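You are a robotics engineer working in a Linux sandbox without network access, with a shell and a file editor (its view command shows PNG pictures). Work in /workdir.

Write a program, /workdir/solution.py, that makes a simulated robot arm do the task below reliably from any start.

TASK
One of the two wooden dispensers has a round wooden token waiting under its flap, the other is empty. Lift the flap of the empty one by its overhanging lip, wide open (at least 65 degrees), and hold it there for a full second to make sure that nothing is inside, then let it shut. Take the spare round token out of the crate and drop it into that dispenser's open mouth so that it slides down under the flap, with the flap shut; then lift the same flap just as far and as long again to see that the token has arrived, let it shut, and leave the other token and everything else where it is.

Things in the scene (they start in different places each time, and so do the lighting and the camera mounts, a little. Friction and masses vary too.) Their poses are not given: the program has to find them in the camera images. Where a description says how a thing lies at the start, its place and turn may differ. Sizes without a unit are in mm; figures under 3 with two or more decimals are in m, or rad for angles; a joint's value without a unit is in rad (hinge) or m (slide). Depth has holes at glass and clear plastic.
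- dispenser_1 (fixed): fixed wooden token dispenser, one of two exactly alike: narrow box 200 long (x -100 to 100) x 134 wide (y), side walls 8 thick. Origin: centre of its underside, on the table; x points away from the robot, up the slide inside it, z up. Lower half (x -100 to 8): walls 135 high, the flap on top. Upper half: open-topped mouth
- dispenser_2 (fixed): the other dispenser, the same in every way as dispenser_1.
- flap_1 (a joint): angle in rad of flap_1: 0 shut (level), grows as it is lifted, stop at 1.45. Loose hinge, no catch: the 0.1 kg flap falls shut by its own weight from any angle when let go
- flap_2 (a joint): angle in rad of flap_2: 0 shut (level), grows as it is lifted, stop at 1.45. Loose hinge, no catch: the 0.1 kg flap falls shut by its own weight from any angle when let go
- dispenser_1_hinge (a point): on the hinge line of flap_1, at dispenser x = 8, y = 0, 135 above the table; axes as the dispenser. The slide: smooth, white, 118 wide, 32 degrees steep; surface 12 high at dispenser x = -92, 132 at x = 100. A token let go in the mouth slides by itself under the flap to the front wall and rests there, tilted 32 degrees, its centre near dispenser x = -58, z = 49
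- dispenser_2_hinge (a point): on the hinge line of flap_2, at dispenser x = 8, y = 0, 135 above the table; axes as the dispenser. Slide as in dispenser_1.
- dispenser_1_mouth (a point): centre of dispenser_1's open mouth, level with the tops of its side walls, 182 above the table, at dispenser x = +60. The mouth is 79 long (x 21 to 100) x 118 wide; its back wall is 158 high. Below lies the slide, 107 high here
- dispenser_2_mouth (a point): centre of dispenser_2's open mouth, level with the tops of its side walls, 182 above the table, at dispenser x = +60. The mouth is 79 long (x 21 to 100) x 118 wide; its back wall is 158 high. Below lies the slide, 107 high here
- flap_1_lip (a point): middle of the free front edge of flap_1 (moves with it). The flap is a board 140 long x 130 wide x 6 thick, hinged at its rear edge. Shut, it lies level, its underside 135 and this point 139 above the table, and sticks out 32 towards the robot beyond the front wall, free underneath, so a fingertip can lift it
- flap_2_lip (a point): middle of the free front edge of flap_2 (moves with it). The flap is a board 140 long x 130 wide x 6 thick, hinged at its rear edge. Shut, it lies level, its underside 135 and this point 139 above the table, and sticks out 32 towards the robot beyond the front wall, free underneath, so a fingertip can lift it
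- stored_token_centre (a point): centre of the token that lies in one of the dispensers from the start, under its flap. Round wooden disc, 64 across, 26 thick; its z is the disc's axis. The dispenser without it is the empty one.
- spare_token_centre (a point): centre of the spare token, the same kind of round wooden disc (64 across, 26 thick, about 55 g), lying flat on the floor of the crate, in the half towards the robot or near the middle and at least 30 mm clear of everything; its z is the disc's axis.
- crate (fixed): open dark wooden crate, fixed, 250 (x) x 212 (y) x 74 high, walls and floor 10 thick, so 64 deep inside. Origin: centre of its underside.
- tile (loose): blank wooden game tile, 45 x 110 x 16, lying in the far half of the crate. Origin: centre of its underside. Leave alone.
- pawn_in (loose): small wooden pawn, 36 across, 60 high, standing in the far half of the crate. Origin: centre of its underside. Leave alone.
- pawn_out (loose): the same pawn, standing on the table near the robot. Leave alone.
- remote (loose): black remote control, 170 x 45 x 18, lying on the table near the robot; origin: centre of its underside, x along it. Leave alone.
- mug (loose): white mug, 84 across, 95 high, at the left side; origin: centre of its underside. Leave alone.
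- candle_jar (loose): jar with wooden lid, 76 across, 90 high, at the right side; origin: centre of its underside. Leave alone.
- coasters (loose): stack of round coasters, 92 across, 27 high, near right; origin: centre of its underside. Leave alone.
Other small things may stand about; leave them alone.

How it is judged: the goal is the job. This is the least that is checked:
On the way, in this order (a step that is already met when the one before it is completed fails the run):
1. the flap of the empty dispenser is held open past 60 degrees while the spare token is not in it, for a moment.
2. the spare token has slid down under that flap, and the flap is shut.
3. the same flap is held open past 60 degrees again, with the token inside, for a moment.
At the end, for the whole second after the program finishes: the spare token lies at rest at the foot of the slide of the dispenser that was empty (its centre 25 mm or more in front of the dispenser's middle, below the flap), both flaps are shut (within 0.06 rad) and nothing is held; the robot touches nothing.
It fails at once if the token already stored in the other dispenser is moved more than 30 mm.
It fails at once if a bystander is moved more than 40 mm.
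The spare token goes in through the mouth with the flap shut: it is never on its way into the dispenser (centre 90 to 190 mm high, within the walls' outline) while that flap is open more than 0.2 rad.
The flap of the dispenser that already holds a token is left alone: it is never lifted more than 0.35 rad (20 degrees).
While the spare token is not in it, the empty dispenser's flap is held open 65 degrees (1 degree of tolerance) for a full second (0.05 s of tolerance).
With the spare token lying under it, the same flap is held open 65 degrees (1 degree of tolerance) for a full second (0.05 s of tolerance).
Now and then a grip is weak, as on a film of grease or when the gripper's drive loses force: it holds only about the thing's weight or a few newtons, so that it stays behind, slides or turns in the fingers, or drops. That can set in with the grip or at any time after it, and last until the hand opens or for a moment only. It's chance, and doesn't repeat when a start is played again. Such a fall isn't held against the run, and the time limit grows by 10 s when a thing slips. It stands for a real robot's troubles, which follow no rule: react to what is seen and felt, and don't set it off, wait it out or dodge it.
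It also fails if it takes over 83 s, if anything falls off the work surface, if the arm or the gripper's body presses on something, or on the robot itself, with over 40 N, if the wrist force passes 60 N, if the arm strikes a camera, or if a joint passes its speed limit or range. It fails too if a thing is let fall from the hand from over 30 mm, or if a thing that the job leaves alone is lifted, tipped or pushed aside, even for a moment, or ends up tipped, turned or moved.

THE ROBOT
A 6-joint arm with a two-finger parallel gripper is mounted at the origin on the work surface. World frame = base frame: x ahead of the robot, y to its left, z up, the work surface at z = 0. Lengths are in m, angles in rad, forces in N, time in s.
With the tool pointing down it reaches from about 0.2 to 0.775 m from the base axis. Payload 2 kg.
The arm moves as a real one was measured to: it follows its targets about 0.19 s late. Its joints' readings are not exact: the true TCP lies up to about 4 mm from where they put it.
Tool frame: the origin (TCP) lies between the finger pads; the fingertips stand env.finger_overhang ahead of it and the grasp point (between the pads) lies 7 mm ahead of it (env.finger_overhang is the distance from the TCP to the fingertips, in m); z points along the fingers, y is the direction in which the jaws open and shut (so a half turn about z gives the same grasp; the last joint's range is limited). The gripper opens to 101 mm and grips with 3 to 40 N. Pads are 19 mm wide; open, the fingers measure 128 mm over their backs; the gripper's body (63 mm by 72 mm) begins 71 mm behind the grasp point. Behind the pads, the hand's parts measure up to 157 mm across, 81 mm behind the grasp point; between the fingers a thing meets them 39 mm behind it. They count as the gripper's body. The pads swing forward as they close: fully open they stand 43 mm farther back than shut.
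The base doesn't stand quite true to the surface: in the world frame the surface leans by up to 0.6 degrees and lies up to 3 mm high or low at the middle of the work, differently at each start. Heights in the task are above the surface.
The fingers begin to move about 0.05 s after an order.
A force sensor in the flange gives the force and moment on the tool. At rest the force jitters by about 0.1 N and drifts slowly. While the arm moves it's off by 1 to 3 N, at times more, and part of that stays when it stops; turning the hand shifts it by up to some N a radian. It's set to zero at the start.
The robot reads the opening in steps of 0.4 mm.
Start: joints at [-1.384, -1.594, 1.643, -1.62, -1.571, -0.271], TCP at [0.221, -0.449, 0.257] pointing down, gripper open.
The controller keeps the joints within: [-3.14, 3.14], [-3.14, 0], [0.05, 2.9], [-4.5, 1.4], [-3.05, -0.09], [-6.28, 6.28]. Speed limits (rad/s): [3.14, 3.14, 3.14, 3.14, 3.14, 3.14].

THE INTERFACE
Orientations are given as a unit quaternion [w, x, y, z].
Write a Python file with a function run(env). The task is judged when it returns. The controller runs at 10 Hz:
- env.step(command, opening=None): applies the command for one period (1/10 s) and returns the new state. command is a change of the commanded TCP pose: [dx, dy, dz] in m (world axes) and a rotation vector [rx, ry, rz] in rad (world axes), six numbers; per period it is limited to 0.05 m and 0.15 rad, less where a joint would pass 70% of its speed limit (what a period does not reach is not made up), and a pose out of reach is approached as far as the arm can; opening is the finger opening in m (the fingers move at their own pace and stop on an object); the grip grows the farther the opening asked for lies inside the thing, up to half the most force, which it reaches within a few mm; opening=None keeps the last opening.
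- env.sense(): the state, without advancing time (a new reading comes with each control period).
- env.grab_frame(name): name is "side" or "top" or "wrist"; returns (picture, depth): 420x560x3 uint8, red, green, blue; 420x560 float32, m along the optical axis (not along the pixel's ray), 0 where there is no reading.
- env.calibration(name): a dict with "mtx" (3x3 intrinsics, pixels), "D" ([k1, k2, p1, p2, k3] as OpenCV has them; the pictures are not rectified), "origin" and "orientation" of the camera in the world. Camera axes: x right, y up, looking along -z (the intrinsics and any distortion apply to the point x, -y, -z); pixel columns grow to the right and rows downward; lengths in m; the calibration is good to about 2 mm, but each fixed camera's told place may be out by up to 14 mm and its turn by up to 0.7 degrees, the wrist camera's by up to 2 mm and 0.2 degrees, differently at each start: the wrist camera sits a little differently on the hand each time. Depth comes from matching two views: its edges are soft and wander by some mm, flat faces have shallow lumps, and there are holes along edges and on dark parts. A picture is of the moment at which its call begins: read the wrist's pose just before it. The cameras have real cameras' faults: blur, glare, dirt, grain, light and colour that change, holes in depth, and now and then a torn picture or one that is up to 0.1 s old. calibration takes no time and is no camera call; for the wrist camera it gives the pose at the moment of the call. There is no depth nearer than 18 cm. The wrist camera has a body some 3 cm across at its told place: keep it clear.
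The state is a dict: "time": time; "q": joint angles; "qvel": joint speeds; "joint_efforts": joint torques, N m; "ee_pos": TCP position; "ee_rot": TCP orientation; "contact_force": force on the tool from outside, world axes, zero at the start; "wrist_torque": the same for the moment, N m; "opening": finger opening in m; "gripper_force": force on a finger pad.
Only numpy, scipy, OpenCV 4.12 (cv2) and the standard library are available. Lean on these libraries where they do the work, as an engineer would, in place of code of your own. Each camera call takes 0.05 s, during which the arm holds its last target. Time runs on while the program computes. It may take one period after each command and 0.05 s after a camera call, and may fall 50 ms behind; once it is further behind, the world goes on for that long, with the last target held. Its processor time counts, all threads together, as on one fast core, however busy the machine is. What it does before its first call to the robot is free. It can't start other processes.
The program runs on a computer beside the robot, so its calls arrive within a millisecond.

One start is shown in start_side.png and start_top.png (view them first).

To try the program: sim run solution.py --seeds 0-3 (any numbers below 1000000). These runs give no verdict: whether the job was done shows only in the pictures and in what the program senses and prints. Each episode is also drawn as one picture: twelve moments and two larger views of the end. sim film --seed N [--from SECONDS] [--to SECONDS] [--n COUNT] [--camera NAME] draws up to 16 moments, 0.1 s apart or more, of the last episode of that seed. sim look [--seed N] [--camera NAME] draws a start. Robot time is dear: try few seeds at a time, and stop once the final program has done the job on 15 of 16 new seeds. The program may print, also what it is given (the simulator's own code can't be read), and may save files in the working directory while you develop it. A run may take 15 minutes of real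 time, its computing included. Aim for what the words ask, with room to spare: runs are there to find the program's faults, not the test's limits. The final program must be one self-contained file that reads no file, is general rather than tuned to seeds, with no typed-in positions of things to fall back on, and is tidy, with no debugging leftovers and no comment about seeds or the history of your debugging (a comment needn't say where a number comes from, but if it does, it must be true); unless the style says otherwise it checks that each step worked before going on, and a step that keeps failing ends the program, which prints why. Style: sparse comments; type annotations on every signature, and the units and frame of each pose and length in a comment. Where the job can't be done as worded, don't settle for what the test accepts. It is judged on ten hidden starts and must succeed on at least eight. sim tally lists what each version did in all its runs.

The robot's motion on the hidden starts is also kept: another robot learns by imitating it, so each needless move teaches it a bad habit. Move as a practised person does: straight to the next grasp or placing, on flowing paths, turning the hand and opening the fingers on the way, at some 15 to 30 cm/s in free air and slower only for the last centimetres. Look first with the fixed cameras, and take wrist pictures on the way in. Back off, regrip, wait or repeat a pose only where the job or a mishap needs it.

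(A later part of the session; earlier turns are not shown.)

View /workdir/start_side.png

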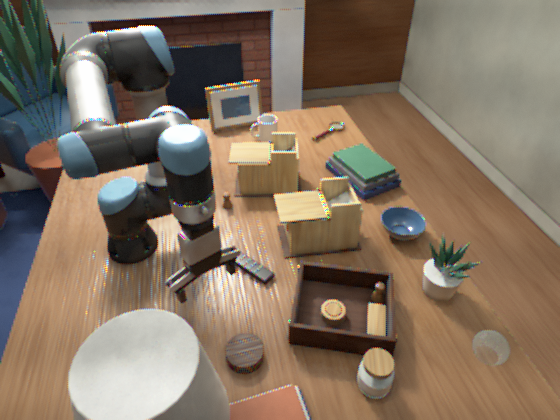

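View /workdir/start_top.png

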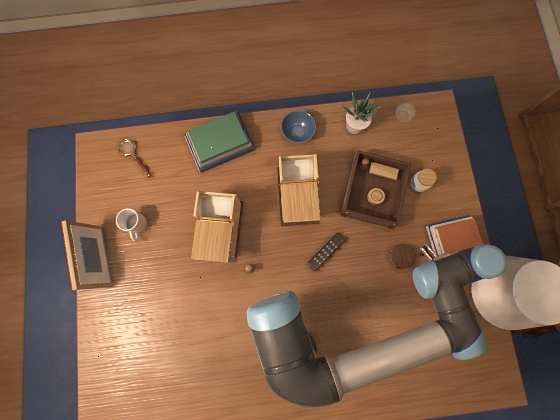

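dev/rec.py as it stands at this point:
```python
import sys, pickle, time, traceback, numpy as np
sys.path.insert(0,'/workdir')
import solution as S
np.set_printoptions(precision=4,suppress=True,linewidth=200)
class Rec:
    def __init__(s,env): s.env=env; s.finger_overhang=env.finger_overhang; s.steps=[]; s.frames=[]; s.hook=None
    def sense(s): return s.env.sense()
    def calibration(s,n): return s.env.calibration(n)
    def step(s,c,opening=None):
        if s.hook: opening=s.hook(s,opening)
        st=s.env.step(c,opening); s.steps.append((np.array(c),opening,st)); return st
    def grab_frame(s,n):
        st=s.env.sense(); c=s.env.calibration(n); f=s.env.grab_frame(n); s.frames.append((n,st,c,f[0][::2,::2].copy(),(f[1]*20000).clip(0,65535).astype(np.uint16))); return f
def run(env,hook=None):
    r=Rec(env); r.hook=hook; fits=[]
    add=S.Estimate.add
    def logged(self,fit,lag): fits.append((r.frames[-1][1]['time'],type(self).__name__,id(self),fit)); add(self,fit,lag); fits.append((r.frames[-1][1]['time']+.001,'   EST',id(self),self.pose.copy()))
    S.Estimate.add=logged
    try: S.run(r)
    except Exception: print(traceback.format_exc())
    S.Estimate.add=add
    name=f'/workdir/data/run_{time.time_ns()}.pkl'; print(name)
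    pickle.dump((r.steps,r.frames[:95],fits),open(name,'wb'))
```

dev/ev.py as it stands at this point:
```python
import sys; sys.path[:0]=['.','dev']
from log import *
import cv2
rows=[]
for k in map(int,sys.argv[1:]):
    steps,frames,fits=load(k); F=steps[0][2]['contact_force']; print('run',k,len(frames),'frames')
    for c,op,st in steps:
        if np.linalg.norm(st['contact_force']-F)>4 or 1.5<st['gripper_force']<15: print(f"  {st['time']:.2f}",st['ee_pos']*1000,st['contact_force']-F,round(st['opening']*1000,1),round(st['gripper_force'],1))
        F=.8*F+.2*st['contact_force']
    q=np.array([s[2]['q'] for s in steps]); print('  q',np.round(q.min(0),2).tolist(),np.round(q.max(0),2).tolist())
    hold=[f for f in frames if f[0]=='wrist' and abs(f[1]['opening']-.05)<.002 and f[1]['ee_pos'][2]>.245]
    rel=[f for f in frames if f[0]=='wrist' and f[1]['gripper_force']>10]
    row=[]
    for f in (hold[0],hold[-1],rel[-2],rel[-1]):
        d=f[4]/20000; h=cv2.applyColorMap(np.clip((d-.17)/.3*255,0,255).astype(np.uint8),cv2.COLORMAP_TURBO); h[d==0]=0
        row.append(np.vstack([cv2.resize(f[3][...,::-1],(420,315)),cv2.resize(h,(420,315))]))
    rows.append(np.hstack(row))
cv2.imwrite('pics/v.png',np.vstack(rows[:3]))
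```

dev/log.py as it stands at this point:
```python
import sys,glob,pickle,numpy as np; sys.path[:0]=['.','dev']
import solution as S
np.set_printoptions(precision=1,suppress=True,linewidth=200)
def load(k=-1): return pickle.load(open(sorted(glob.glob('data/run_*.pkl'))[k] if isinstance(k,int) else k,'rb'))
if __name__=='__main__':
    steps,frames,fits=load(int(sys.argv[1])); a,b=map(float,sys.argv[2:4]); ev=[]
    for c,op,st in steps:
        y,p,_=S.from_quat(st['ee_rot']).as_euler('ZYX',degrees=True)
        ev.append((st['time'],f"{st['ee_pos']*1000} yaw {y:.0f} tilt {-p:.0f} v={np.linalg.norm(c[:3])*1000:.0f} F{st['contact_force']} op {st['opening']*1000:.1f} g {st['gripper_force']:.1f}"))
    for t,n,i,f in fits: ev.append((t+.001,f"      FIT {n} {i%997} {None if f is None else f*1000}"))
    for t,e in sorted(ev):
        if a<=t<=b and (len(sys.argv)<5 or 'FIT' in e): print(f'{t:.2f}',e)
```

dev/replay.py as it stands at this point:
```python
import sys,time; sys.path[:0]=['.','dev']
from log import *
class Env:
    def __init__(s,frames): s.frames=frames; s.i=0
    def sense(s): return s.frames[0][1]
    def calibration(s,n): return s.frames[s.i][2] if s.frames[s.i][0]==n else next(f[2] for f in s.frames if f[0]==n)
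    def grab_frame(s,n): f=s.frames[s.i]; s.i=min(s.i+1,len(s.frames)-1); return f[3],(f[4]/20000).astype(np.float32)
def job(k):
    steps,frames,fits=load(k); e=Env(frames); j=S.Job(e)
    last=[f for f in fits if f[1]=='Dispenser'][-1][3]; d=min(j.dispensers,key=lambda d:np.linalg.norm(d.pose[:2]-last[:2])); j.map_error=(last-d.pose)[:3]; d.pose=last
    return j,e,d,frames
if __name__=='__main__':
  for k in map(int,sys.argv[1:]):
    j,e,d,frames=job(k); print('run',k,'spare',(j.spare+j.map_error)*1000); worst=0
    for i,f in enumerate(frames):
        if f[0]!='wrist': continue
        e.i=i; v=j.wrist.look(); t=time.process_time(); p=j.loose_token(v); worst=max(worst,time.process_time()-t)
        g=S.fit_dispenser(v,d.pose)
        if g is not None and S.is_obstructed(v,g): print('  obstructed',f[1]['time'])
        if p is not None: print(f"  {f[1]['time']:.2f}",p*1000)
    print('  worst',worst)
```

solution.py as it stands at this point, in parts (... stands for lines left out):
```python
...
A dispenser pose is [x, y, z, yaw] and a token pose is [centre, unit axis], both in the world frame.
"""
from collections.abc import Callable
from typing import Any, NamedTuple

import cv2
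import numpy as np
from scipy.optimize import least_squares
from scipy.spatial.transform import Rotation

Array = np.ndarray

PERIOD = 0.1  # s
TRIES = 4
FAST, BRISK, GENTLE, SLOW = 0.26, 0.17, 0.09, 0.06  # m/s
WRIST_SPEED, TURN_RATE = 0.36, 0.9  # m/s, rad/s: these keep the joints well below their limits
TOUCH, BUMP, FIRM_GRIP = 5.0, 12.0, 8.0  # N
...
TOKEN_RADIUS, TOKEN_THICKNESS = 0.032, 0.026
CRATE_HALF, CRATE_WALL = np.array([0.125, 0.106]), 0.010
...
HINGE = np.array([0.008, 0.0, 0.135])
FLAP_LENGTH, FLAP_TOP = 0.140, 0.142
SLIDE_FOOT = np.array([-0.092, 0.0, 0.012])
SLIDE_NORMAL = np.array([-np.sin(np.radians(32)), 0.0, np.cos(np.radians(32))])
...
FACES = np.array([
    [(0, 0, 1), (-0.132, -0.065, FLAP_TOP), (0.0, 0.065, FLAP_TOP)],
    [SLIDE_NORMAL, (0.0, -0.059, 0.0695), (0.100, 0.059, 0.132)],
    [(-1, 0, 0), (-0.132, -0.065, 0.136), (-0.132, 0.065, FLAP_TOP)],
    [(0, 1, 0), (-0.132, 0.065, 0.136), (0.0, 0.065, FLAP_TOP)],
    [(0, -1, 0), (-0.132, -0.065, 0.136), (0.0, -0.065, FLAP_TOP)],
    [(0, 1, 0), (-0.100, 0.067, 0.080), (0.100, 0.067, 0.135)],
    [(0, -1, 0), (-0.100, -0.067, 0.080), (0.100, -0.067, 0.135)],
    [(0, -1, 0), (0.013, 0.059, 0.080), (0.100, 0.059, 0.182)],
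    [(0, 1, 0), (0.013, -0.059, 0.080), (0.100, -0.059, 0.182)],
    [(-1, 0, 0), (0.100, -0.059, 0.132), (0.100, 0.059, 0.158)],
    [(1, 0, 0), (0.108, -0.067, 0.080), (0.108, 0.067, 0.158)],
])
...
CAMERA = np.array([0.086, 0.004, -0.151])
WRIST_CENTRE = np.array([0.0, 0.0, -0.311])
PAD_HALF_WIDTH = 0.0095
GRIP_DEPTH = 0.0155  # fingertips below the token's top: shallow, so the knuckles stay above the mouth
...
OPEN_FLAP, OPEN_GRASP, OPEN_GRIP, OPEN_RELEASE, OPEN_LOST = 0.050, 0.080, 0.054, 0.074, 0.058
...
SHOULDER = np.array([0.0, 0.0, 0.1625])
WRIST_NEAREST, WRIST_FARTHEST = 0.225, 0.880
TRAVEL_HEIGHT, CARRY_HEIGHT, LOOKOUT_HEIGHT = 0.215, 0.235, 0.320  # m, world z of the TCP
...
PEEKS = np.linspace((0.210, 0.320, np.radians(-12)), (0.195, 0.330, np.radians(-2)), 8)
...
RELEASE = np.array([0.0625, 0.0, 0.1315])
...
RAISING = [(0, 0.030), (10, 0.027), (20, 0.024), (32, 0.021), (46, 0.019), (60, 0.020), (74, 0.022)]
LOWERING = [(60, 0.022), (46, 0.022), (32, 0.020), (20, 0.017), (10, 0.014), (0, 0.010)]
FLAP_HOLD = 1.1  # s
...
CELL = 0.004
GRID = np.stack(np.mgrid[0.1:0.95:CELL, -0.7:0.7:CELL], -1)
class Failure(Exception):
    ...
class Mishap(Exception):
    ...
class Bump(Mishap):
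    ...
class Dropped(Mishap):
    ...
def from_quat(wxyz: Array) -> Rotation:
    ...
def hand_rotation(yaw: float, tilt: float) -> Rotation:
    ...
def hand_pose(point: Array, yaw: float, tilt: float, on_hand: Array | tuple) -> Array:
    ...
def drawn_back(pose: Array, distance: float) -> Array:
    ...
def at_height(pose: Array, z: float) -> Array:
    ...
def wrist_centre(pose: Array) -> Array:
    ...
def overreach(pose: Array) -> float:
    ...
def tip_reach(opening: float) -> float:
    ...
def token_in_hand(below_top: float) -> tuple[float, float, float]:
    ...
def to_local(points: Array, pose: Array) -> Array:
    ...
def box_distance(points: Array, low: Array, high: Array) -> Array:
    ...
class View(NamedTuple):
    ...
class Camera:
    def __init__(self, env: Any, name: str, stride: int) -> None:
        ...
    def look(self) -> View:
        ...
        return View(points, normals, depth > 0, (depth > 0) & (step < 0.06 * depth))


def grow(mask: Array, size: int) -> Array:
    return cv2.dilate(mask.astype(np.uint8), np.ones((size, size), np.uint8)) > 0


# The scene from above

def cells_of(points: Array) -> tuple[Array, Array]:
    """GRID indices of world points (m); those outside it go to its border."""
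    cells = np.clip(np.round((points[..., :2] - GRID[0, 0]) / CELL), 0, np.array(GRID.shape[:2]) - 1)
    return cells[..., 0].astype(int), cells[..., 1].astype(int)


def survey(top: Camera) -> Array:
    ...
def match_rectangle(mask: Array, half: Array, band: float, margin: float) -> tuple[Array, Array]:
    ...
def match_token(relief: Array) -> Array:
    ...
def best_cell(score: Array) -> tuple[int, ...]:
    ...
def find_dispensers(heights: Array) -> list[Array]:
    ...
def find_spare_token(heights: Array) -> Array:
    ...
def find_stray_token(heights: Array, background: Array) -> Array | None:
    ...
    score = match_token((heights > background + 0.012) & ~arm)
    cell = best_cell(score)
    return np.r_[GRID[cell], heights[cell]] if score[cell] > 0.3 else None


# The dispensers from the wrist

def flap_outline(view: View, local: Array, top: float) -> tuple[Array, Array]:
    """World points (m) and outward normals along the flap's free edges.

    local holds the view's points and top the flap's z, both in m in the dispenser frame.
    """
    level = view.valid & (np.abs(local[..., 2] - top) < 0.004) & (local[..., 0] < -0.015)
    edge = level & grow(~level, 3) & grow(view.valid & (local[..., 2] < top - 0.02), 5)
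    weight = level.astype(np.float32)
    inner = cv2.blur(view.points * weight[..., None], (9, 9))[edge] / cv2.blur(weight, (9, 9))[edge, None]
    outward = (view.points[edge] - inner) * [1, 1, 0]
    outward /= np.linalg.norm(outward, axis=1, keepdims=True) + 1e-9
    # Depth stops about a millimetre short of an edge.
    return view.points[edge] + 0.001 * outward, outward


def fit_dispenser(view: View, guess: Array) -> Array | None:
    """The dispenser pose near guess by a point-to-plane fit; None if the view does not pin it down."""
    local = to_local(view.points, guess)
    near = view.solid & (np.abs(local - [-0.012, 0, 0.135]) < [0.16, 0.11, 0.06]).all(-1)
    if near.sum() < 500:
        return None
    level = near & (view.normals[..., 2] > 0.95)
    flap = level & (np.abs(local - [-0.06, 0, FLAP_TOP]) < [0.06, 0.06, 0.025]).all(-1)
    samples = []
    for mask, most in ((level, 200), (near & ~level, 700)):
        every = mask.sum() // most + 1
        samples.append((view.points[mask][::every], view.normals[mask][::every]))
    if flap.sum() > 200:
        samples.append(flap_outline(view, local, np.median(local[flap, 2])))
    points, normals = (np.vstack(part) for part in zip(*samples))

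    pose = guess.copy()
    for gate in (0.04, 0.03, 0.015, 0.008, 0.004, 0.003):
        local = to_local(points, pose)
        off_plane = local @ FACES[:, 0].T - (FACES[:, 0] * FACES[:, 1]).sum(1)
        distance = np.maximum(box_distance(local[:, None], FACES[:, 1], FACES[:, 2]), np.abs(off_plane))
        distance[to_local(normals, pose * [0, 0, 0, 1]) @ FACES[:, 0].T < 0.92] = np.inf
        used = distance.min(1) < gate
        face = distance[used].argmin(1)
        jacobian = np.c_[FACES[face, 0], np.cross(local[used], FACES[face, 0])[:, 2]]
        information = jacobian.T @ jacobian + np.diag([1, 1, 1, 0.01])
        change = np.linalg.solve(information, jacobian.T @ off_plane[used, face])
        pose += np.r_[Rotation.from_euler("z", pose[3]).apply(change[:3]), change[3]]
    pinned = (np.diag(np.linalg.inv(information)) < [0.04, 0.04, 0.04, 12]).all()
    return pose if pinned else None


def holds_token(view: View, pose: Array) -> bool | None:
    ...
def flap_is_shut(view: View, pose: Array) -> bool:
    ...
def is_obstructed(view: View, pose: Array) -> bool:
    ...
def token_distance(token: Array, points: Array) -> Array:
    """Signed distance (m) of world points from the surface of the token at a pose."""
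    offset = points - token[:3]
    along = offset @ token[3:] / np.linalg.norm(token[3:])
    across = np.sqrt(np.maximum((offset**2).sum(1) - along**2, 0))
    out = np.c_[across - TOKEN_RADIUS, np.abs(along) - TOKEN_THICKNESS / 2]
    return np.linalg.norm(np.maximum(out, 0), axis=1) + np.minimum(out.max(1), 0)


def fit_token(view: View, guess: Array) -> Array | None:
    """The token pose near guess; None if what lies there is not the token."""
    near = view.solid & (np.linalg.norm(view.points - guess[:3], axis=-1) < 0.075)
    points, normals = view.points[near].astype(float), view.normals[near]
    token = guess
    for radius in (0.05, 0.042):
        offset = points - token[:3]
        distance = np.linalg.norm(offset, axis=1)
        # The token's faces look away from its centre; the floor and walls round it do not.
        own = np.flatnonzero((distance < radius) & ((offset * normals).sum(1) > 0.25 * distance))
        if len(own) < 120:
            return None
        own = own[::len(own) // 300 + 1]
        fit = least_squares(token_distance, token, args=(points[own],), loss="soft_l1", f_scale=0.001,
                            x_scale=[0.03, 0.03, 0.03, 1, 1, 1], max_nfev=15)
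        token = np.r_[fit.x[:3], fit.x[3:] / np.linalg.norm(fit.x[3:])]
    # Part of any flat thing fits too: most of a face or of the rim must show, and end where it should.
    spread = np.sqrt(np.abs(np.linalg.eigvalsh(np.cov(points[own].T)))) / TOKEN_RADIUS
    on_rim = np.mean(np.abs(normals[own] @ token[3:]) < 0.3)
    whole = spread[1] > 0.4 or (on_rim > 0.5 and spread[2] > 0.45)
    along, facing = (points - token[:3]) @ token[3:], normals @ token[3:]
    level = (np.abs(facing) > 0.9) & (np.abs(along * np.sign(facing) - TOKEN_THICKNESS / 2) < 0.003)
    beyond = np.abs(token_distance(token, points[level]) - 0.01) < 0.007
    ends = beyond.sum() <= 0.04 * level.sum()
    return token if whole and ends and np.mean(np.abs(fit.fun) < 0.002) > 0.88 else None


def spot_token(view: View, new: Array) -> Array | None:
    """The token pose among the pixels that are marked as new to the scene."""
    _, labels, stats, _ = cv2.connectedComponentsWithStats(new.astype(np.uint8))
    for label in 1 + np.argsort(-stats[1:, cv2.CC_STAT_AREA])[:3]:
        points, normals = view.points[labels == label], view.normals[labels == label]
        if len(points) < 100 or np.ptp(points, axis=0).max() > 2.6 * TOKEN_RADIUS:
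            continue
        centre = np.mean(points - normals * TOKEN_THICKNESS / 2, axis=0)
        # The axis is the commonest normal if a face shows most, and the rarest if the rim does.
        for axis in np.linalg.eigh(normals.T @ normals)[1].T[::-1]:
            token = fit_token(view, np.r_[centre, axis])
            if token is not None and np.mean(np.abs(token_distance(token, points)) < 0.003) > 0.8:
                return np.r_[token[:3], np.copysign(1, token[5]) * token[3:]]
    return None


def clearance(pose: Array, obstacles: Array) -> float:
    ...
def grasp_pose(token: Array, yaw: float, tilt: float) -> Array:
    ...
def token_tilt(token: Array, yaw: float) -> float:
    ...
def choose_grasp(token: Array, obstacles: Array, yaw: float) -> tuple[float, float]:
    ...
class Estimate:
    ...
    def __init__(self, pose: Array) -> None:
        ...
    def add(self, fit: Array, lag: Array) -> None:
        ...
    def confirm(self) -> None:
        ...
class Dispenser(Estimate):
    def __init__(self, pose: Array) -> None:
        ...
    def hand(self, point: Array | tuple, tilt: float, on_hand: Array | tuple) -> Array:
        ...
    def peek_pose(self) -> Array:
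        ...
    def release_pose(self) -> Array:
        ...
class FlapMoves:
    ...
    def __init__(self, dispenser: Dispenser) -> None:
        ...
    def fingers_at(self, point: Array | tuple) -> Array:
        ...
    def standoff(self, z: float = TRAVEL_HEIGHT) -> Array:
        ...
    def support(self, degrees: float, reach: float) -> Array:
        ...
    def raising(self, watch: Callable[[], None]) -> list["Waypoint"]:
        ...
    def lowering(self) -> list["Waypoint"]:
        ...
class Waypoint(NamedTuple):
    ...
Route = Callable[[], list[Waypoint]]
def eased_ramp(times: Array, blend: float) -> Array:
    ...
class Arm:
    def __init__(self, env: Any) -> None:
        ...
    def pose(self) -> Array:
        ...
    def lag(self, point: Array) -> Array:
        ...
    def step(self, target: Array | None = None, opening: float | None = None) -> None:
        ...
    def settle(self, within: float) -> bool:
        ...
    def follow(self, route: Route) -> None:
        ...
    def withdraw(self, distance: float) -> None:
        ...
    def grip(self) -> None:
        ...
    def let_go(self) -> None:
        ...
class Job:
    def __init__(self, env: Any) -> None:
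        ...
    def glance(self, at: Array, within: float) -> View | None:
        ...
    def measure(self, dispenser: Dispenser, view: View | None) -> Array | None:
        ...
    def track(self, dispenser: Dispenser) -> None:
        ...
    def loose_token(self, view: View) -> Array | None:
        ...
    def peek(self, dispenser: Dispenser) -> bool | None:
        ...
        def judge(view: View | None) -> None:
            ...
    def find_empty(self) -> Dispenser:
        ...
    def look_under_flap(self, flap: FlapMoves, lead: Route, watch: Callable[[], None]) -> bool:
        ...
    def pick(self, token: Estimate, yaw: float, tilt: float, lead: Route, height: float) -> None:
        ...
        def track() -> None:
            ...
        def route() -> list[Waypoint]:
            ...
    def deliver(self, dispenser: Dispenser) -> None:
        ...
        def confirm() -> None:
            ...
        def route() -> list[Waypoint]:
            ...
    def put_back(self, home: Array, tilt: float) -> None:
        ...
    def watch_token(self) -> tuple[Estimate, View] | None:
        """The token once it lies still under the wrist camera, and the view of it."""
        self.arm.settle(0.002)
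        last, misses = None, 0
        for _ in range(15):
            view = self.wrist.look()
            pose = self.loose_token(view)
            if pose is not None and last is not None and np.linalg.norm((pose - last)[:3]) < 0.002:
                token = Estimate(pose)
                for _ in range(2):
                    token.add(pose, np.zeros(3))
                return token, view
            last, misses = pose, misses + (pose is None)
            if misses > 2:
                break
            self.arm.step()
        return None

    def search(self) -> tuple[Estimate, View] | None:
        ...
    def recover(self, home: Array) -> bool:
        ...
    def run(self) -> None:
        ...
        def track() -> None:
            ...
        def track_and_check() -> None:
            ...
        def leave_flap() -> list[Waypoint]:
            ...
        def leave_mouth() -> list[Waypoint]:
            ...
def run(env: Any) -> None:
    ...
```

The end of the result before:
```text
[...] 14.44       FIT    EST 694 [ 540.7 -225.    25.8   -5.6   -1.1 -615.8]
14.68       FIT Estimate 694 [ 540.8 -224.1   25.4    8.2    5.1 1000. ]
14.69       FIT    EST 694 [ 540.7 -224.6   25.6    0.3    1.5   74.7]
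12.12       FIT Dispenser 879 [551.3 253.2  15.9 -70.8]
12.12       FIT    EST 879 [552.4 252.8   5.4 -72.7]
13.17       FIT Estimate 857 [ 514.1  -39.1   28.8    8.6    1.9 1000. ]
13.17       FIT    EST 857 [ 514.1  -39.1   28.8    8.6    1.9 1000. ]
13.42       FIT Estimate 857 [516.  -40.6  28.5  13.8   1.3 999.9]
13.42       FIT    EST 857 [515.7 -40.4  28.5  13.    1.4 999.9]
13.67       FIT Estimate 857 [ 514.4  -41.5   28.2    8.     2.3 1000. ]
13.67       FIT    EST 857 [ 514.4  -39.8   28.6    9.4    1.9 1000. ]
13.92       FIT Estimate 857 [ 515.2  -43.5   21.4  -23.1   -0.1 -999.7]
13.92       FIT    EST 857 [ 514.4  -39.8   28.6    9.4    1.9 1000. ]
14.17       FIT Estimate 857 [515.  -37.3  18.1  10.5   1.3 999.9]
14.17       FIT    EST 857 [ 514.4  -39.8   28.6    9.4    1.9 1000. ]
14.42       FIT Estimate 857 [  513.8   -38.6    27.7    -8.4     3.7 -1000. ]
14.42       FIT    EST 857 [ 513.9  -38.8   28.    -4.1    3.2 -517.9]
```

```bash
cd /workdir; python3 - <<'E'
s=open('solution.py').read()
def rep(a,b):
    global s
    assert a in s,a
    s=s.replace(a,b)
a=s.index("def flap_outline("); b=s.index("def fit_dispenser(")
s=s[:a]+s[b:]
rep("""# The scene from above
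""",'''def outline(view: View, rise: Array, region: Array) -> tuple[Array, Array]:
    """World points (m) and outward directions where a flat face ends in a drop, within a pixel region.

    rise is each pixel's height (m) above the plane of the face.
    """
    face = view.valid & region & (np.abs(rise) < 0.004)
    edge = face & grow(~face, 3) & grow(view.valid & (rise < -0.015), 5)
    weight = face.astype(np.float32)
    inner = cv2.blur(view.points * weight[..., None], (9, 9))[edge] / cv2.blur(weight, (9, 9))[edge, None]
    outward = view.points[edge] - inner
    outward /= np.linalg.norm(outward, axis=1, keepdims=True) + 1e-9
    # Depth stops about a millimetre short of an edge.
    return view.points[edge] + 0.001 * outward, outward


# The scene from above
''')
rep("samples.append(flap_outline(view, local, np.median(local[flap, 2])))","samples.append(outline(view, local[..., 2] - np.median(local[flap, 2]), local[..., 0] < -0.015))")
a=s.index("def fit_token("); b=s.index("def spot_token(")
s=s[:a]+'''def align_token(token: Array, points: Array) -> Array:
    """The token pose near the given one whose surface best meets the world points (m)."""
    sideways = null_space(token[None, 3:])

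    def moved(change: Array) -> Array:
        axis = token[3:] + sideways @ change[3:] / TOKEN_RADIUS
        return np.r_[token[:3] + change[:3], axis / np.linalg.norm(axis)]

    fit = least_squares(lambda change: token_distance(moved(change), points), np.zeros(5),
                        loss="soft_l1", f_scale=0.001, x_scale=0.005, ftol=1e-3, max_nfev=15)
    return moved(fit.x)


def fit_token(view: View, guess: Array) -> Array | None:
    """The token pose near guess; None if what lies there is not the token."""
    near = np.linalg.norm(view.points - guess[:3], axis=-1) < 0.075
    points, normals = view.points[near & view.solid], view.normals[near & view.solid]
    token, rim = guess, np.empty((0, 3))
    for radius in (0.05, 0.042):
        offset = points - token[:3]
        distance = np.linalg.norm(offset, axis=1)
        # The token's faces look away from its centre; the floor and walls round it do not.
        own = np.flatnonzero((distance < radius) & ((offset * normals).sum(1) > 0.25 * distance))
        if len(own) < 120:
            return None
        own = own[::len(own) // 300 + 1]
        if token is not guess:
            offset = view.points - token[:3]
            edge, _ = outline(view, offset @ token[3:] - TOKEN_THICKNESS / 2, np.linalg.norm(offset, axis=-1) < radius)
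            rim = edge - token[3:] * TOKEN_THICKNESS / 2
        token = align_token(token, np.vstack([points[own], rim]))

    # Part of any flat thing fits too: most of a face or of the rim must show, and end where it should.
    gaps, facing = token_distance(token, points), normals @ token[3:]
    spread = np.sqrt(np.abs(np.linalg.eigvalsh(np.cov(points[own].T)))) / TOKEN_RADIUS
    whole = spread[1] > 0.4 or (spread[2] > 0.45 and np.mean(np.abs(facing[own]) < 0.3) > 0.5)
    rise = (points - token[:3]) @ token[3:] * np.sign(facing) - TOKEN_THICKNESS / 2
    in_plane = gaps[(np.abs(facing) > 0.9) & (np.abs(rise) < 0.003)]
    ends = np.sum((in_plane > 0.003) & (in_plane < 0.017)) <= 0.04 * len(in_plane)
    return token if whole and ends and np.mean(np.abs(gaps[own]) < 0.002) > 0.88 else None


'''+s[b:]
rep("along = offset @ token[3:] / np.linalg.norm(token[3:])","along = offset @ token[3:]")
rep("token = fit_token(view, np.r_[centre, axis])","token = fit_token(view, np.r_[centre, np.copysign(1, axis[2]) * axis])")
rep("                return np.r_[token[:3], np.copysign(1, token[5]) * token[3:]]\n","                return token\n")
rep("from scipy.optimize","from scipy.linalg import null_space\nfrom scipy.optimize")
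open('solution.py','w').write(s)
s=open('dev/replay.py').read()
s=s.replace("        if p is not None: print(f\"  {f[1]['time']:.2f}\",p*1000)","""        t=time.process_time(); q=S.fit_token(v,np.r_[j.spare+j.map_error+[.006,-.005,.004],0,0,1]); t=time.process_time()-t
        if p is not None or q is not None: print(f"  {f[1]['time']:.2f}",None if p is None else p*1000,None if q is None else q*1000,round(t,3))""")
open('dev/replay.py','w').write(s)
E
OMP_NUM_THREADS=1 OPENBLAS_NUM_THREADS=1 python3 dev/replay.py 0 1 2
```

```text
run 0 spare [572.8 299.7  25.1]
  6.09 [573.2 301.3  25.2  -3.8  15.8 999.9] [573.2 301.3  25.2  -3.9  15.9 999.9] 0.011
  8.34 [ 573.4  299.5   26.    -4.8    2.9 1000. ] [ 573.7  299.4   26.     1.     0.3 1000. ] 0.01
  8.49 [ 573.8  299.7   26.1   -3.7   -1.2 1000. ] [ 573.8  299.7   26.1   -2.3   -1.2 1000. ] 0.011
  8.64 [ 573.7  298.9   25.9   -4.4   -7.2 1000. ] [ 573.7  298.9   25.9   -4.8   -7.3 1000. ] 0.012
  8.79 [ 573.1  299.6   26.    -9.2   -2.8 1000. ] [ 573.1  299.6   26.    -9.3   -2.6 1000. ] 0.011
  12.44 [ 574.9  300.6   27.5   -6.6   -7.2 1000. ] [ 575.   300.7   27.6   -5.9   -7.3 1000. ] 0.011
  12.69 [576.2 308.3  26.4  10.9  -1.4 999.9] [576.3 308.3  26.4  11.5  -1.8 999.9] 0.013
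  12.94 [ 575.8  301.1   27.6   -6.8   -6.9 1000. ] [575.8 301.5  27.6  -6.   -8.3 999.9] 0.012
  13.19 [ 575.8  301.2   27.7   -3.3   -4.3 1000. ] [ 575.9  301.2   27.8   -2.1   -4.8 1000. ] 0.012
  13.44 [ 576.3  302.2   16.9   -1.3   -3.2 1000. ] [ 576.3  302.3   16.9    0.5   -0.7 1000. ] 0.012
  13.69 [ 576.   301.4   21.1   -3.8   -5.7 1000. ] [ 576.   301.4   21.1   -4.2   -4.5 1000. ] 0.012
  worst 0.08156193999999983
run 1 spare [ 530.  -221.7   24.2]
  2.93 [ 542.3 -223.7   25.5   12.    -6.4  999.9] [ 542.3 -223.8   25.5   12.    -6.5  999.9] 0.012
  3.18 [ 542.2 -224.5   25.4    8.7   10.4  999.9] [ 542.2 -224.5   25.4    8.     9.7  999.9] 0.012
  6.23 None [ 542.6 -223.6   25.8  -64.3  -39.3  997.2] 0.01
  13.43 [ 541.  -224.6   26.7    7.2    7.8  999.9] [ 541.1 -224.5   26.7    5.7    6.7 1000. ] 0.011
  13.68 [ 541.  -225.2   26.2   10.     7.   999.9] None 0.01
  13.93 [ 541.3 -224.6   25.9    6.3    6.3 1000. ] [ 540.5 -225.    25.9    7.8    3.3 1000. ] 0.011
  14.18 [ 540.5 -225.5   25.7    6.6    0.7 1000. ] [ 540.3 -225.6   25.7    7.6    1.3 1000. ] 0.011
  14.43 [ 540.6 -225.7   25.5    7.9    0.3 1000. ] [ 540.6 -225.7   25.5    7.9    0.3 1000. ] 0.012
  14.68 [ 540.6 -225.7   25.4    9.9    1.5  999.9] [ 540.6 -225.7   25.5    7.6    3.9 1000. ] 0.012
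  worst 0.09192438000000003
run 2 spare [509.7 -42.6  28.2]
  2.12 None [512.8 -34.9  26.   13.6 -12.9 999.8] 0.01
  2.62 [512.2 -40.6  27.6   3.4 -16.3 999.9] [512.2 -40.6  27.6   3.4 -16.3 999.9] 0.01
  2.87 [512.4 -40.9  27.6  16.  -20.4 999.7] [512.4 -40.9  27.6  16.  -20.4 999.7] 0.01
  3.12 [512.3 -41.   27.6  11.5 -20.8 999.7] [512.3 -41.   27.6  11.5 -20.8 999.7] 0.011
  3.17 [512.7 -40.6  27.5  18.5 -25.9 999.5] [512.7 -40.5  27.5  18.4 -25.9 999.5] 0.011
  5.32 [ 514.1  -38.9   29.     5.3    8.2 1000. ] [ 514.2  -38.8   29.     5.5    5.3 1000. ] 0.012
  5.57 [514.4 -32.   30.7  -4.4   9.3 999.9] [ 514.4  -32.1   30.7   -2.2    9.7 1000. ] 0.011
  5.82 [514.3 -37.9  29.4  10.    3.3 999.9] [514.3 -37.9  29.4  10.    3.3 999.9] 0.012
  6.07 [ 514.7  -37.6   29.5    9.2   -3.8 1000. ] [ 514.7  -37.6   29.5    9.2   -3.8 1000. ] 0.011
  13.17 [ 514.3  -38.6   28.8    3.2    3.4 1000. ] [ 514.3  -38.6   28.8    9.1    3.6 1000. ] 0.012
  13.42 [514.7 -39.3  28.5  11.3   4.3 999.9] [514.7 -39.3  28.5  10.8   5.5 999.9] 0.015
  13.67 [ 514.7  -39.3   28.2    7.     4.5 1000. ] [515.  -39.5  28.2  10.4   2.6 999.9] 0.013
  13.92 [515.3 -44.9  21.4  23.5  -0.1 999.7] [515.4 -44.7  21.4  23.2  -0.9 999.7] 0.013
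  14.17 [514.7 -40.9  18.   10.4  -4.7 999.9] [514.7 -41.2  18.   10.8   1.9 999.9] 0.013
  14.42 [514.5 -39.8  27.7   9.4  -4.  999.9] [514.4 -39.7  27.7   9.9  -3.7 999.9] 0.012
  worst 0.0791374600000001
```

```bash
cd /workdir; sed -i 's/for radius in (0.05, 0.042):/for radius in (0.06, 0.048, 0.042):/' solution.py; OMP_NUM_THREADS=1 OPENBLAS_NUM_THREADS=1 python3 dev/replay.py 1 | cut -c1-130; mkdir -p old; mv data/run_* old/; sim run dev/rec.py --seeds 4-7; python3 dev/ev.py 0 1 2 3
```

```text
run 1 spare [ 530.  -221.7   24.2]
  2.93 [ 542.3 -223.7   25.5   11.8   -6.4  999.9] [ 542.3 -223.7   25.5   11.8   -6.4  999.9] 0.018
  3.18 [ 542.2 -224.5   25.4    9.2   11.3  999.9] [ 542.2 -224.5   25.4    9.2   11.3  999.9] 0.016
  6.23 None [ 542.6 -223.6   25.8  -64.1  -39.4  997.2] 0.014
  13.43 [ 541.1 -224.5   26.7    6.1    6.6 1000. ] [ 541.  -224.7   26.7    5.9    6.8 1000. ] 0.016
  13.68 [ 540.9 -225.3   26.2    9.5    2.7 1000. ] [ 540.9 -225.3   26.2    9.4    2.7 1000. ] 0.016
  13.93 [ 540.5 -225.2   25.9    7.2    4.1 1000. ] [ 540.7 -225.2   25.9    6.9    3.  1000. ] 0.016
  14.18 [ 540.3 -225.7   25.7    8.6    0.7 1000. ] [ 540.4 -225.6   25.7    8.4    2.4 1000. ] 0.016
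  14.43 [ 540.6 -225.7   25.6    9.1   -0.6 1000. ] [ 540.6 -225.6   25.5    8.5    1.2 1000. ] 0.017
  14.68 [ 540.6 -225.7   25.5    9.1    0.9 1000. ] [ 540.6 -225.7   25.5    9.     1.2 1000. ] 0.016
  worst 0.13253621000000004
seed 4: ran (29.23 s, 0.43 s of it while the program computed)
  peaks (forces smoothed over 0.04 s; joint_speed as a share of its limit): {'wrist_N': 6.17, 'joint_speed': 0.34}
  printed:
    Done: the token lies in the dispenser that was empty, and its flap is shut.
    /workdir/data/run_1799215683257128624.pkl
seed 5: ran (31.47 s, 0.42 s of it while the program computed)
  peaks (forces smoothed over 0.04 s; joint_speed as a share of its limit): {'wrist_N': 5.44, 'joint_speed': 0.38}
  printed:
    Done: the token lies in the dispenser that was empty, and its flap is shut.
    /workdir/data/run_1799215682416564884.pkl
seed 6: ran (28.77 s, 0.42 s of it while the program computed)
  peaks (forces smoothed over 0.04 s; joint_speed as a share of its limit): {'wrist_N': 8.19, 'joint_speed': 0.34}
  printed:
    Done: the token lies in the dispenser that was empty, and its flap is shut.
    /workdir/data/run_1799215685488440521.pkl
seed 7: ran (28.02 s, 0.42 s of it while the program computed)
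  peaks (forces smoothed over 0.04 s; joint_speed as a share of its limit): {'wrist_N': 5.33, 'joint_speed': 0.45}
  printed:
    Done: the token lies in the dispenser that was empty, and its flap is shut.
    /workdir/data/run_1799215679399403674.pkl
seed 4 drawn, picture: /workdir/pics/film_23_4.png
seed 5 drawn, picture: /workdir/pics/film_23_5.png
seed 6 drawn, picture: /workdir/pics/film_23_6.png
seed 7 drawn, picture: /workdir/pics/film_23_7.png
4 run
run 0 50 frames
  14.62 [575.6 301.2  34.6] [-3.6 -0.9 11. ] 63.2 17.4
  q [-1.38, -2.27, 0.69, -2.89, -1.69, -0.68] [0.27, -0.8, 2.67, -1.29, -1.12, 0.13]
run 1 53 frames
  16.88 [ 548.1 -278.    26.6] [-3.9  2.6 12.5] 63.2 17.3
  q [-1.38, -2.25, 1.09, -3.12, -1.84, -0.97] [0.63, -1.05, 2.61, -1.41, -1.34, 0.34]
run 2 54 frames
  15.63 [ 540.7 -225.3   32.7] [-3.8  2.5 13. ] 63.2 17.0
  15.93 [ 540.5 -225.2   38.1] [ 0.8  0.  -3.9] 63.2 22.3
  q [-1.38, -2.19, 1.04, -3.12, -1.67, -0.27] [0.02, -1.02, 2.69, -1.38, -1.55, 0.12]
run 3 51 frames
  15.37 [514.6 -39.4  35.1] [-4.4  1.7 15.8] 63.2 16.0
  15.57 [514.5 -39.4  36. ] [ 0.8  0.2 -4.7] 63.2 22.3
  15.67 [514.4 -39.3  40.5] [ 0.6  0.1 -4.2] 63.2 22.3
  15.77 [514.5 -39.4  51.9] [ 0.7 -1.4 -4.4] 63.2 22.3
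  q [-1.38, -2.0, 0.89, -3.05, -1.98, -0.42] [0.59, -0.92, 2.48, -1.34, -1.52, 0.54]
```

```bash
cd /workdir; mv data/run_* old/; cat > dev/drop_t.py <<'E'
import sys; sys.path.insert(0,'/workdir/dev')
import rec
AFTER=@N@
def run(env):
    st={'n':None}
    def hook(r,op):
        if st['n'] is None and r.steps and r.steps[-1][2]['gripper_force']>10 and r.steps[-1][2]['opening']>.06: st['n']=0
        if st['n'] is not None:
            st['n']+=1; k=st['n']-AFTER
            if k==1: print('TEST drop at',round(r.steps[-1][2]['time'],1),r.steps[-1][2]['ee_pos'])
            if k in (1,2): return .068
            if k==3: return .054
        return op
    rec.run(env,hook)
E
cat > dev/drop.sh <<'E'
#!/bin/bash
# usage: drop.sh seed:steps ...
for a in "$@"; do s=${a%:*}; n=${a#*:}; sed "s/@N@/$n/" dev/drop_t.py > dev/drop_$n.py; sim run dev/drop_$n.py --seeds $s | grep -v '1 run'; done
E
chmod +x dev/drop.sh; dev/drop.sh 8:2 9:8 10:13 11:17
```

```text
seed 8: ran (30.98 s, 0.43 s of it while the program computed)
  peaks (forces smoothed over 0.04 s; joint_speed as a share of its limit): {'wrist_N': 6.15, 'joint_speed': 0.32}
  printed:
    TEST drop at 14.9 [ 0.5952 -0.1042  0.0323]
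    Trying again: the token slipped from the fingers.
    Done: the token lies in the dispenser that was empty, and its flap is shut.
    /workdir/data/run_1799215747819329126.pkl
seed 8 drawn, picture: /workdir/pics/film_24_8.png
seed 9: ran (35.57 s, 0.37 s of it while the program computed)
  peaks (forces smoothed over 0.04 s; joint_speed as a share of its limit): {'wrist_N': 8.4, 'joint_speed': 0.36}
  printed:
    TEST drop at 16.8 [0.4897 0.2501 0.1377]
    Trying again: the token slipped from the fingers.
    Done: the token lies in the dispenser that was empty, and its flap is shut.
    /workdir/data/run_1799215799243803791.pkl
seed 9 drawn, picture: /workdir/pics/film_25_9.png
seed 10: ran (35.32 s, 0.42 s of it while the program computed)
  peaks (forces smoothed over 0.04 s; joint_speed as a share of its limit): {'wrist_N': 6.67, 'joint_speed': 0.33}
  printed:
    TEST drop at 17.1 [0.5632 0.2033 0.226 ]
    Trying again: the token slipped from the fingers.
    Done: the token lies in the dispenser that was empty, and its flap is shut.
    /workdir/data/run_1799215847062755610.pkl
seed 10 drawn, picture: /workdir/pics/film_26_10.png
seed 11: ran (32.85 s, 0.4 s of it while the program computed)
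  peaks (forces smoothed over 0.04 s; joint_speed as a share of its limit): {'wrist_N': 7.27, 'joint_speed': 0.41}
  printed:
    TEST drop at 16.4 [ 0.4832 -0.0341  0.2349]
    Trying again: the token slipped from the fingers.
    Done: the token lies in the dispenser that was empty, and its flap is shut.
    /workdir/data/run_1799215892958680565.pkl
seed 11 drawn, picture: /workdir/pics/film_27_11.png
```

```bash
cd /workdir; python3 dev/log.py 0 14.6 19 | cut -c1-100; sim film --seed 11 --from 16 --to 25 --n 16 --camera side
```

View /workdir/pics/film_26_10.png

```text
14.63 [ 595.2 -104.2   32.1] yaw -3 tilt -0 v=0 F[ 7.7  0.1 -0.6] op 74.9 g 0.0
14.73 [ 595.3 -104.2   31.5] yaw -3 tilt -0 v=0 F[ 4.1  1.2 12.8] op 63.2 g 16.9
14.83 [ 595.5 -104.3   31.8] yaw -3 tilt 0 v=1 F[ 6.7 -0.   4. ] op 63.2 g 20.6
14.93 [ 595.2 -104.2   32.3] yaw -3 tilt -0 v=8 F[ 7.1 -0.1 -1.5] op 63.2 g 22.4
15.03 [ 595.1 -104.1   36.9] yaw -3 tilt -0 v=18 F[ 7.1 -0.3 -0.5] op 67.5 g 0.0
15.13 [ 595.2 -104.2   48.3] yaw -3 tilt -0 v=25 F[ 7.5  0.4 -1.2] op 67.9 g 0.0
15.23 [ 595.5 -104.3   66.6] yaw -3 tilt -0 v=26 F[ 7.3 -0.2 -1.3] op 62.8 g 0.0
15.33 [ 595.8 -104.5   89.4] yaw -3 tilt -0 v=26 F[ 7.   0.6 -1. ] op 54.2 g 0.0
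15.43 [ 596.2 -104.6  113. ] yaw -3 tilt 0 v=0 F[6.8 0.3 1.1] op 53.8 g 0.0
15.53 [ 596.  -104.5  126.8] yaw -3 tilt 0 v=0 F[7.2 0.8 0.9] op 53.8 g 0.0
15.63 [ 595.6 -104.3  132.2] yaw -3 tilt 0 v=0 F[7.3 0.2 0.4] op 53.8 g 0.0
15.73 [ 595.4 -104.3  134.1] yaw -3 tilt 0 v=0 F[ 7.2 -0.2 -0.6] op 53.8 g 0.0
15.88 [ 595.3 -104.2  134.9] yaw -3 tilt 0 v=0 F[ 7.5 -0.3 -0.2] op 53.8 g 0.0
15.88       FIT Estimate 977 [ 595.6 -103.1   24.6    6.7    3.1 1000. ]
15.88       FIT Estimate 977 [ 595.6 -103.1   24.6    6.7    3.1 1000. ]
15.89       FIT    EST 977 [ 595.6 -103.1   24.6    6.7    3.1 1000. ]
15.89       FIT    EST 977 [ 595.6 -103.1   24.6    6.7    3.1 1000. ]
16.03 [ 595.3 -104.2  135. ] yaw -3 tilt 0 v=1 F[ 7.6 -0.  -0.1] op 58.9 g 0.0
16.03       FIT Estimate 977 [ 595.2 -103.    24.6    4.1    3.8 1000. ]
16.04       FIT    EST 977 [ 595.4 -103.    24.6    5.6    3.4 1000. ]
16.18 [ 595.3 -104.2  134.1] yaw -3 tilt 0 v=4 F[ 7.3 -0.1  0.2] op 78.0 g 0.0
16.28 [ 595.4 -104.2  131.8] yaw -3 tilt 0 v=8 F[ 7.2 -0.3  0.1] op 79.9 g 0.0
16.28       FIT Estimate 977 [ 595.5 -103.2   24.6    1.8    3.4 1000. ]
16.29       FIT    EST 977 [ 595.4 -103.1   24.6    4.3    3.4 1000. ]
16.43 [ 595.4 -103.9  124.7] yaw -3 tilt 0 v=12 F[ 7.   0.1 -0. ] op 79.9 g 0.0
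16.53 [ 595.6 -103.7  116.8] yaw -3 tilt 0 v=16 F[ 7.2 -0.2  0.5] op 79.9 g 0.0
16.53       FIT Estimate 977 [ 595.2 -103.3   24.4    8.4    3.7 1000. ]
16.54       FIT    EST 977 [ 595.4 -103.2   24.6    5.5    3.5 1000. ]
16.68 [ 595.6 -103.4  100.3] yaw -3 tilt -0 v=18 F[ 7.2 -0.5  0.9] op 79.9 g 0.0
16.78 [ 595.7 -103.3   87.7] yaw -3 tilt 0 v=15 F[7.1 0.4 1.3] op 79.9 g 0.0
16.88 [ 595.7 -103.2   73.4] yaw -3 tilt 0 v=11 F[ 7.9  0.8 -0.2] op 79.9 g 0.0
16.98 [ 595.6 -103.2   60.2] yaw -3 tilt -0 v=9 F[ 7.1 -0.2  0.3] op 79.9 g 0.0
17.08 [ 595.5 -103.2   49.2] yaw -3 tilt -0 v=7 F[7.3 0.4 0.5] op 79.9 g 0.0
17.18 [ 595.4 -103.2   40.7] yaw -3 tilt -0 v=3 F[6.8 0.3 0.2] op 79.9 g 0.0
17.28 [ 595.4 -103.2   35.3] yaw -3 tilt -0 v=0 F[ 7.5 -0.  -0.3] op 79.9 g 0.0
17.38 [ 595.3 -103.1   32.7] yaw -3 tilt -0 v=0 F[ 7.4 -0.1 -0.1] op 79.9 g 0.0
17.48 [ 595.3 -103.1   31.7] yaw -3 tilt -0 v=0 F[ 7.3 -0.2 -0.4] op 74.9 g 0.0
17.58 [ 595.4 -103.2   31.4] yaw -3 tilt 0 v=0 F[ 3.4  1.4 11.9] op 63.2 g 17.4
17.68 [ 595.6 -103.2   31.6] yaw -3 tilt 0 v=1 F[7.1 0.1 2.6] op 63.2 g 21.0
17.78 [ 595.3 -103.1   32.3] yaw -3 tilt -0 v=8 F[ 6.7  0.2 -1.5] op 63.2 g 22.4
17.88 [ 595.1 -103.1   36.9] yaw -3 tilt -0 v=18 F[ 6.9  0.3 -2. ] op 63.2 g 22.4
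17.98 [ 595.2 -103.1   48.2] yaw -3 tilt -0 v=25 F[ 7.7 -0.3 -2.1] op 63.2 g 22.4
18.08 [ 595.5 -103.2   66.6] yaw -3 tilt -0 v=26 F[ 8.1 -0.4 -1.3] op 63.2 g 22.4
18.18 [ 595.9 -103.4   89.4] yaw -3 tilt -0 v=26 F[ 7.  -0.4 -1. ] op 63.2 g 22.4
18.28 [ 596.1 -103.5  114.2] yaw -3 tilt -0 v=25 F[ 7.8  0.1 -0.8] op 63.2 g 22.4
18.38 [ 596.2 -103.9  139.4] yaw -3 tilt -0 v=23 F[ 7.7  0.4 -0.9] op 63.2 g 22.4
18.48 [ 595.9 -105.7  163.6] yaw -3 tilt 0 v=20 F[ 6.8 -0.7 -0.4] op 63.2 g 22.4
18.58 [ 595.1 -110.   185.2] yaw -3 tilt 0 v=19 F[ 8.3  0.8 -0.2] op 63.2 g 22.4
18.68 [ 593.7 -118.   203.1] yaw -3 tilt 0 v=19 F[ 7.9  1.2 -0.6] op 63.2 g 22.4
18.78 [ 591.7 -130.2  216.7] yaw -3 tilt 0 v=21 F[ 8.2  0.3 -0.4] op 63.2 g 22.4
18.88 [ 589.  -146.8  225.8] yaw -3 tilt 0 v=24 F[ 8.3  0.4 -0.6] op 63.2 g 22.4
18.98 [ 585.8 -167.2  231.1] yaw -3 tilt 0 v=26 F[6.9 0.3 0.4] op 63.2 g 22.4
18.98       FIT Dispenser 960 [ 495.  -356.5    2.5  -53.1]
18.99       FIT    EST 960 [ 492.2 -356.6    1.2  -55.9]
picture: /workdir/pics/part_3_11.png
```

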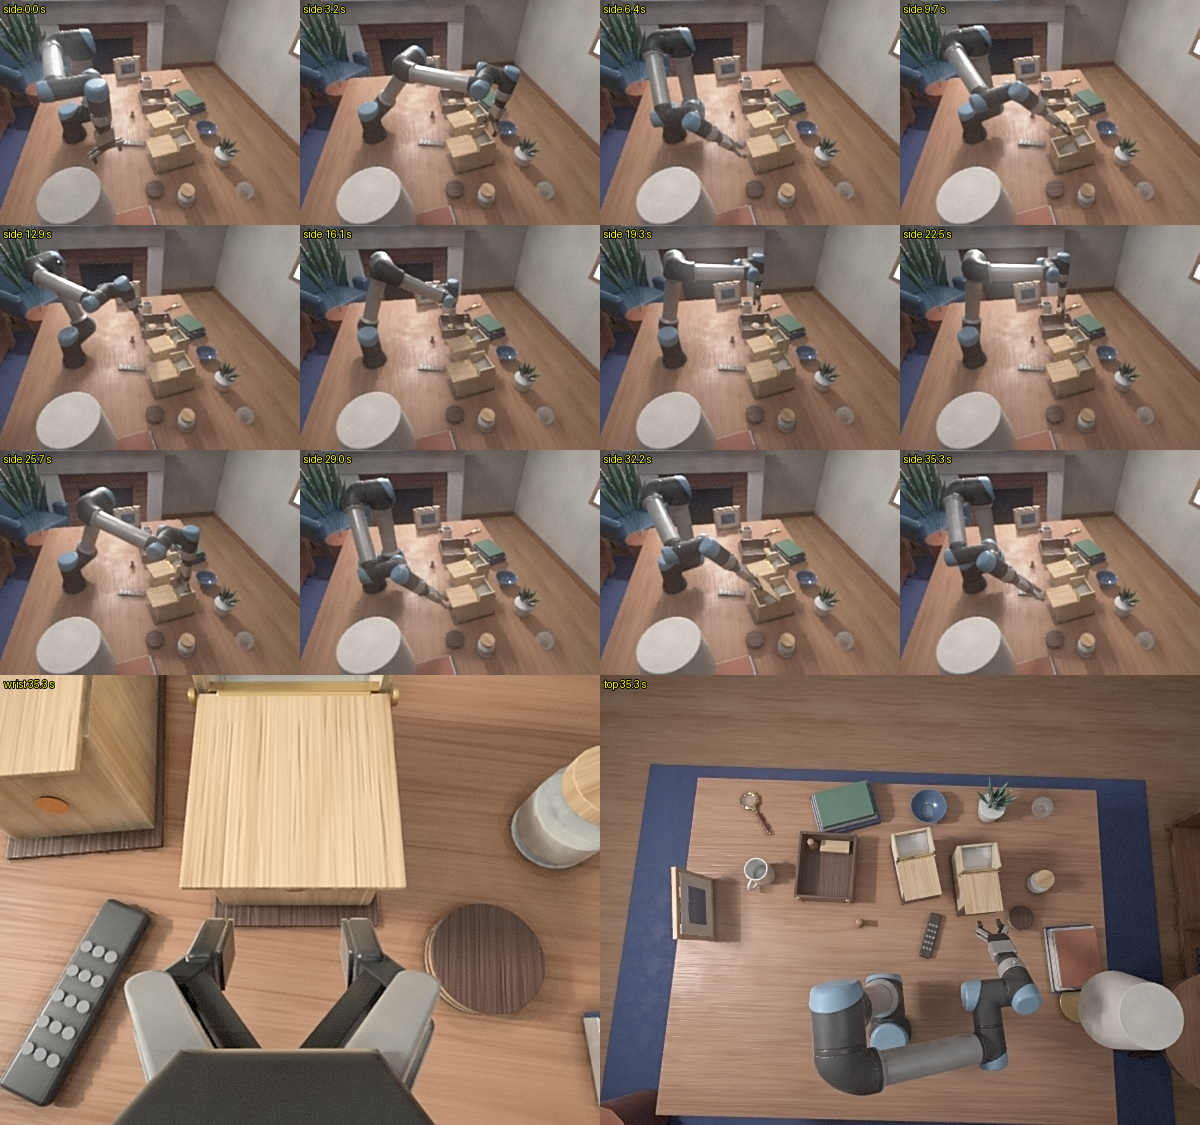

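View /workdir/pics/part_3_11.png

```bash
cd /workdir; mv data/run_* old/; dev/drop.sh 10:16 3:19 1:25 2:15 7:18
```

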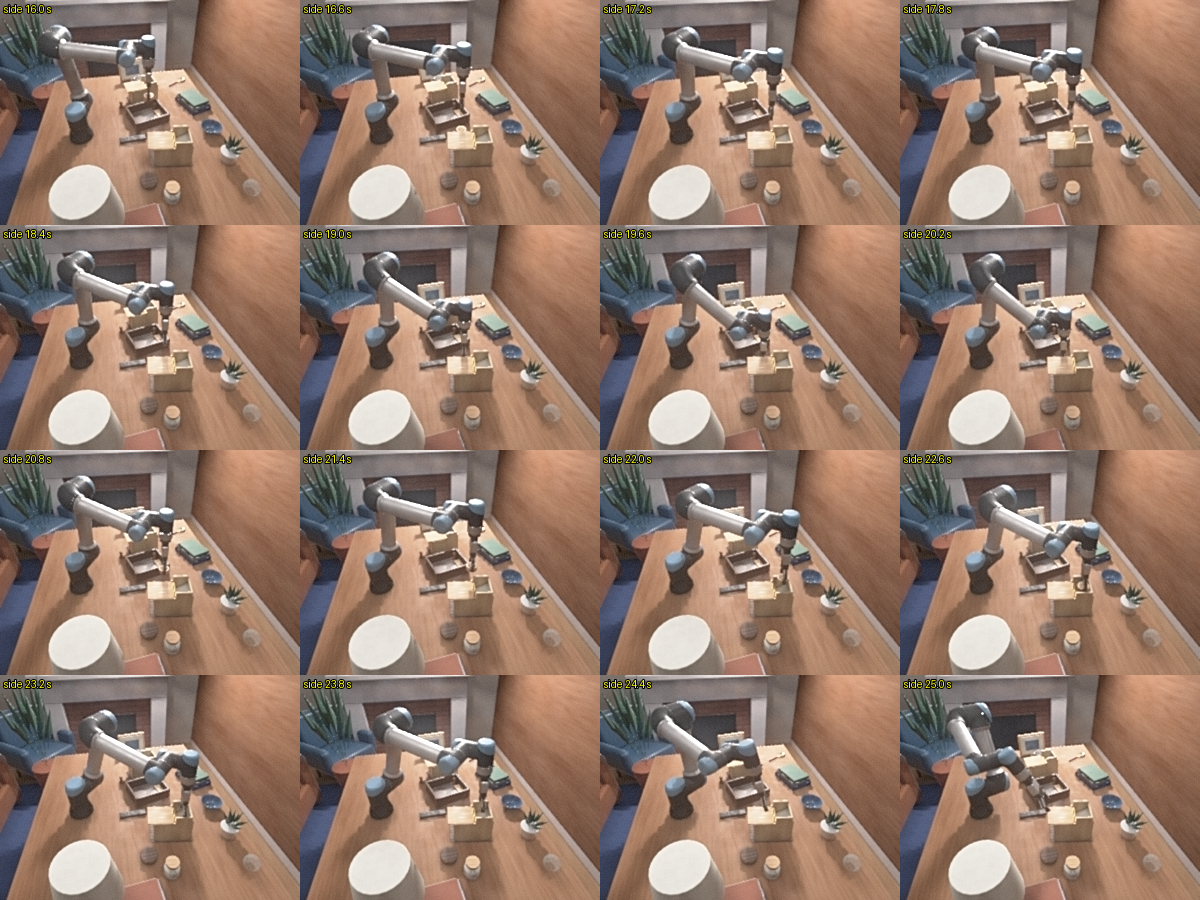

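```text
seed 10: ran (35.86 s, 0.41 s of it while the program computed)
  peaks (forces smoothed over 0.04 s; joint_speed as a share of its limit): {'wrist_N': 6.74, 'joint_speed': 0.33}
  printed:
    TEST drop at 17.4 [0.5706 0.1341 0.2345]
    Trying again: the token slipped from the fingers.
    Done: the token lies in the dispenser that was empty, and its flap is shut.
    /workdir/data/run_1799215962315174331.pkl
seed 10 drawn, picture: /workdir/pics/film_28_10.png
seed 3: ran (62.73 s, 0.92 s of it while the program computed)
  peaks (forces smoothed over 0.04 s; joint_speed as a share of its limit): {'wrist_N': 7.36, 'joint_speed': 0.45}
  printed:
    TEST drop at 17.4 [0.5625 0.0878 0.2349]
    Trying again: the token slipped from the fingers.
    Trying again: the token is not under the flap.
    Trying again: the token lay askew and has been laid flat.
    Done: the token lies in the dispenser that was empty, and its flap is shut.
    /workdir/data/run_1799216041894683638.pkl
seed 3 drawn, picture: /workdir/pics/film_29_3.png
seed 1: stopped at 22.09 s: the force at the wrist passed 60 N (22.09 s, 0.61 s of it while the program computed)
  peaks (forces smoothed over 0.04 s; joint_speed as a share of its limit): {'wrist_N': 68.14, 'joint_speed': 0.43}
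  printed:
    TEST drop at 18.2 [ 0.5836 -0.0675  0.235 ]
    Trying again: the token slipped from the fingers.
seed 1 drawn, picture: /workdir/pics/film_30_1.png
seed 2: ran (73.82 s, 1.17 s of it while the program computed)
  peaks (forces smoothed over 0.04 s; joint_speed as a share of its limit): {'wrist_N': 5.16, 'joint_speed': 0.47}
  printed:
    TEST drop at 17.1 [ 0.5912 -0.244   0.2332]
    Trying again: the token slipped from the fingers.
    Trying again: the token is not under the flap.
    Trying again: the token is not under the flap.
    Trying again: the token is not under the flap.
    Trying again: the token is not under the flap.
    Stopped: the token could not be brought into the dispenser.
    /workdir/data/run_1799216168780874715.pkl
seed 2 drawn, picture: /workdir/pics/film_31_2.png
seed 7: ran (33.87 s, 0.47 s of it while the program computed)
  peaks (forces smoothed over 0.04 s; joint_speed as a share of its limit): {'wrist_N': 5.41, 'joint_speed': 0.45}
  printed:
    TEST drop at 16.6 [0.6328 0.1337 0.2348]
    Trying again: the token slipped from the fingers.
    Done: the token lies in the dispenser that was empty, and its flap is shut.
    /workdir/data/run_1799216208477297028.pkl
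seed 7 drawn, picture: /workdir/pics/film_32_7.png
```

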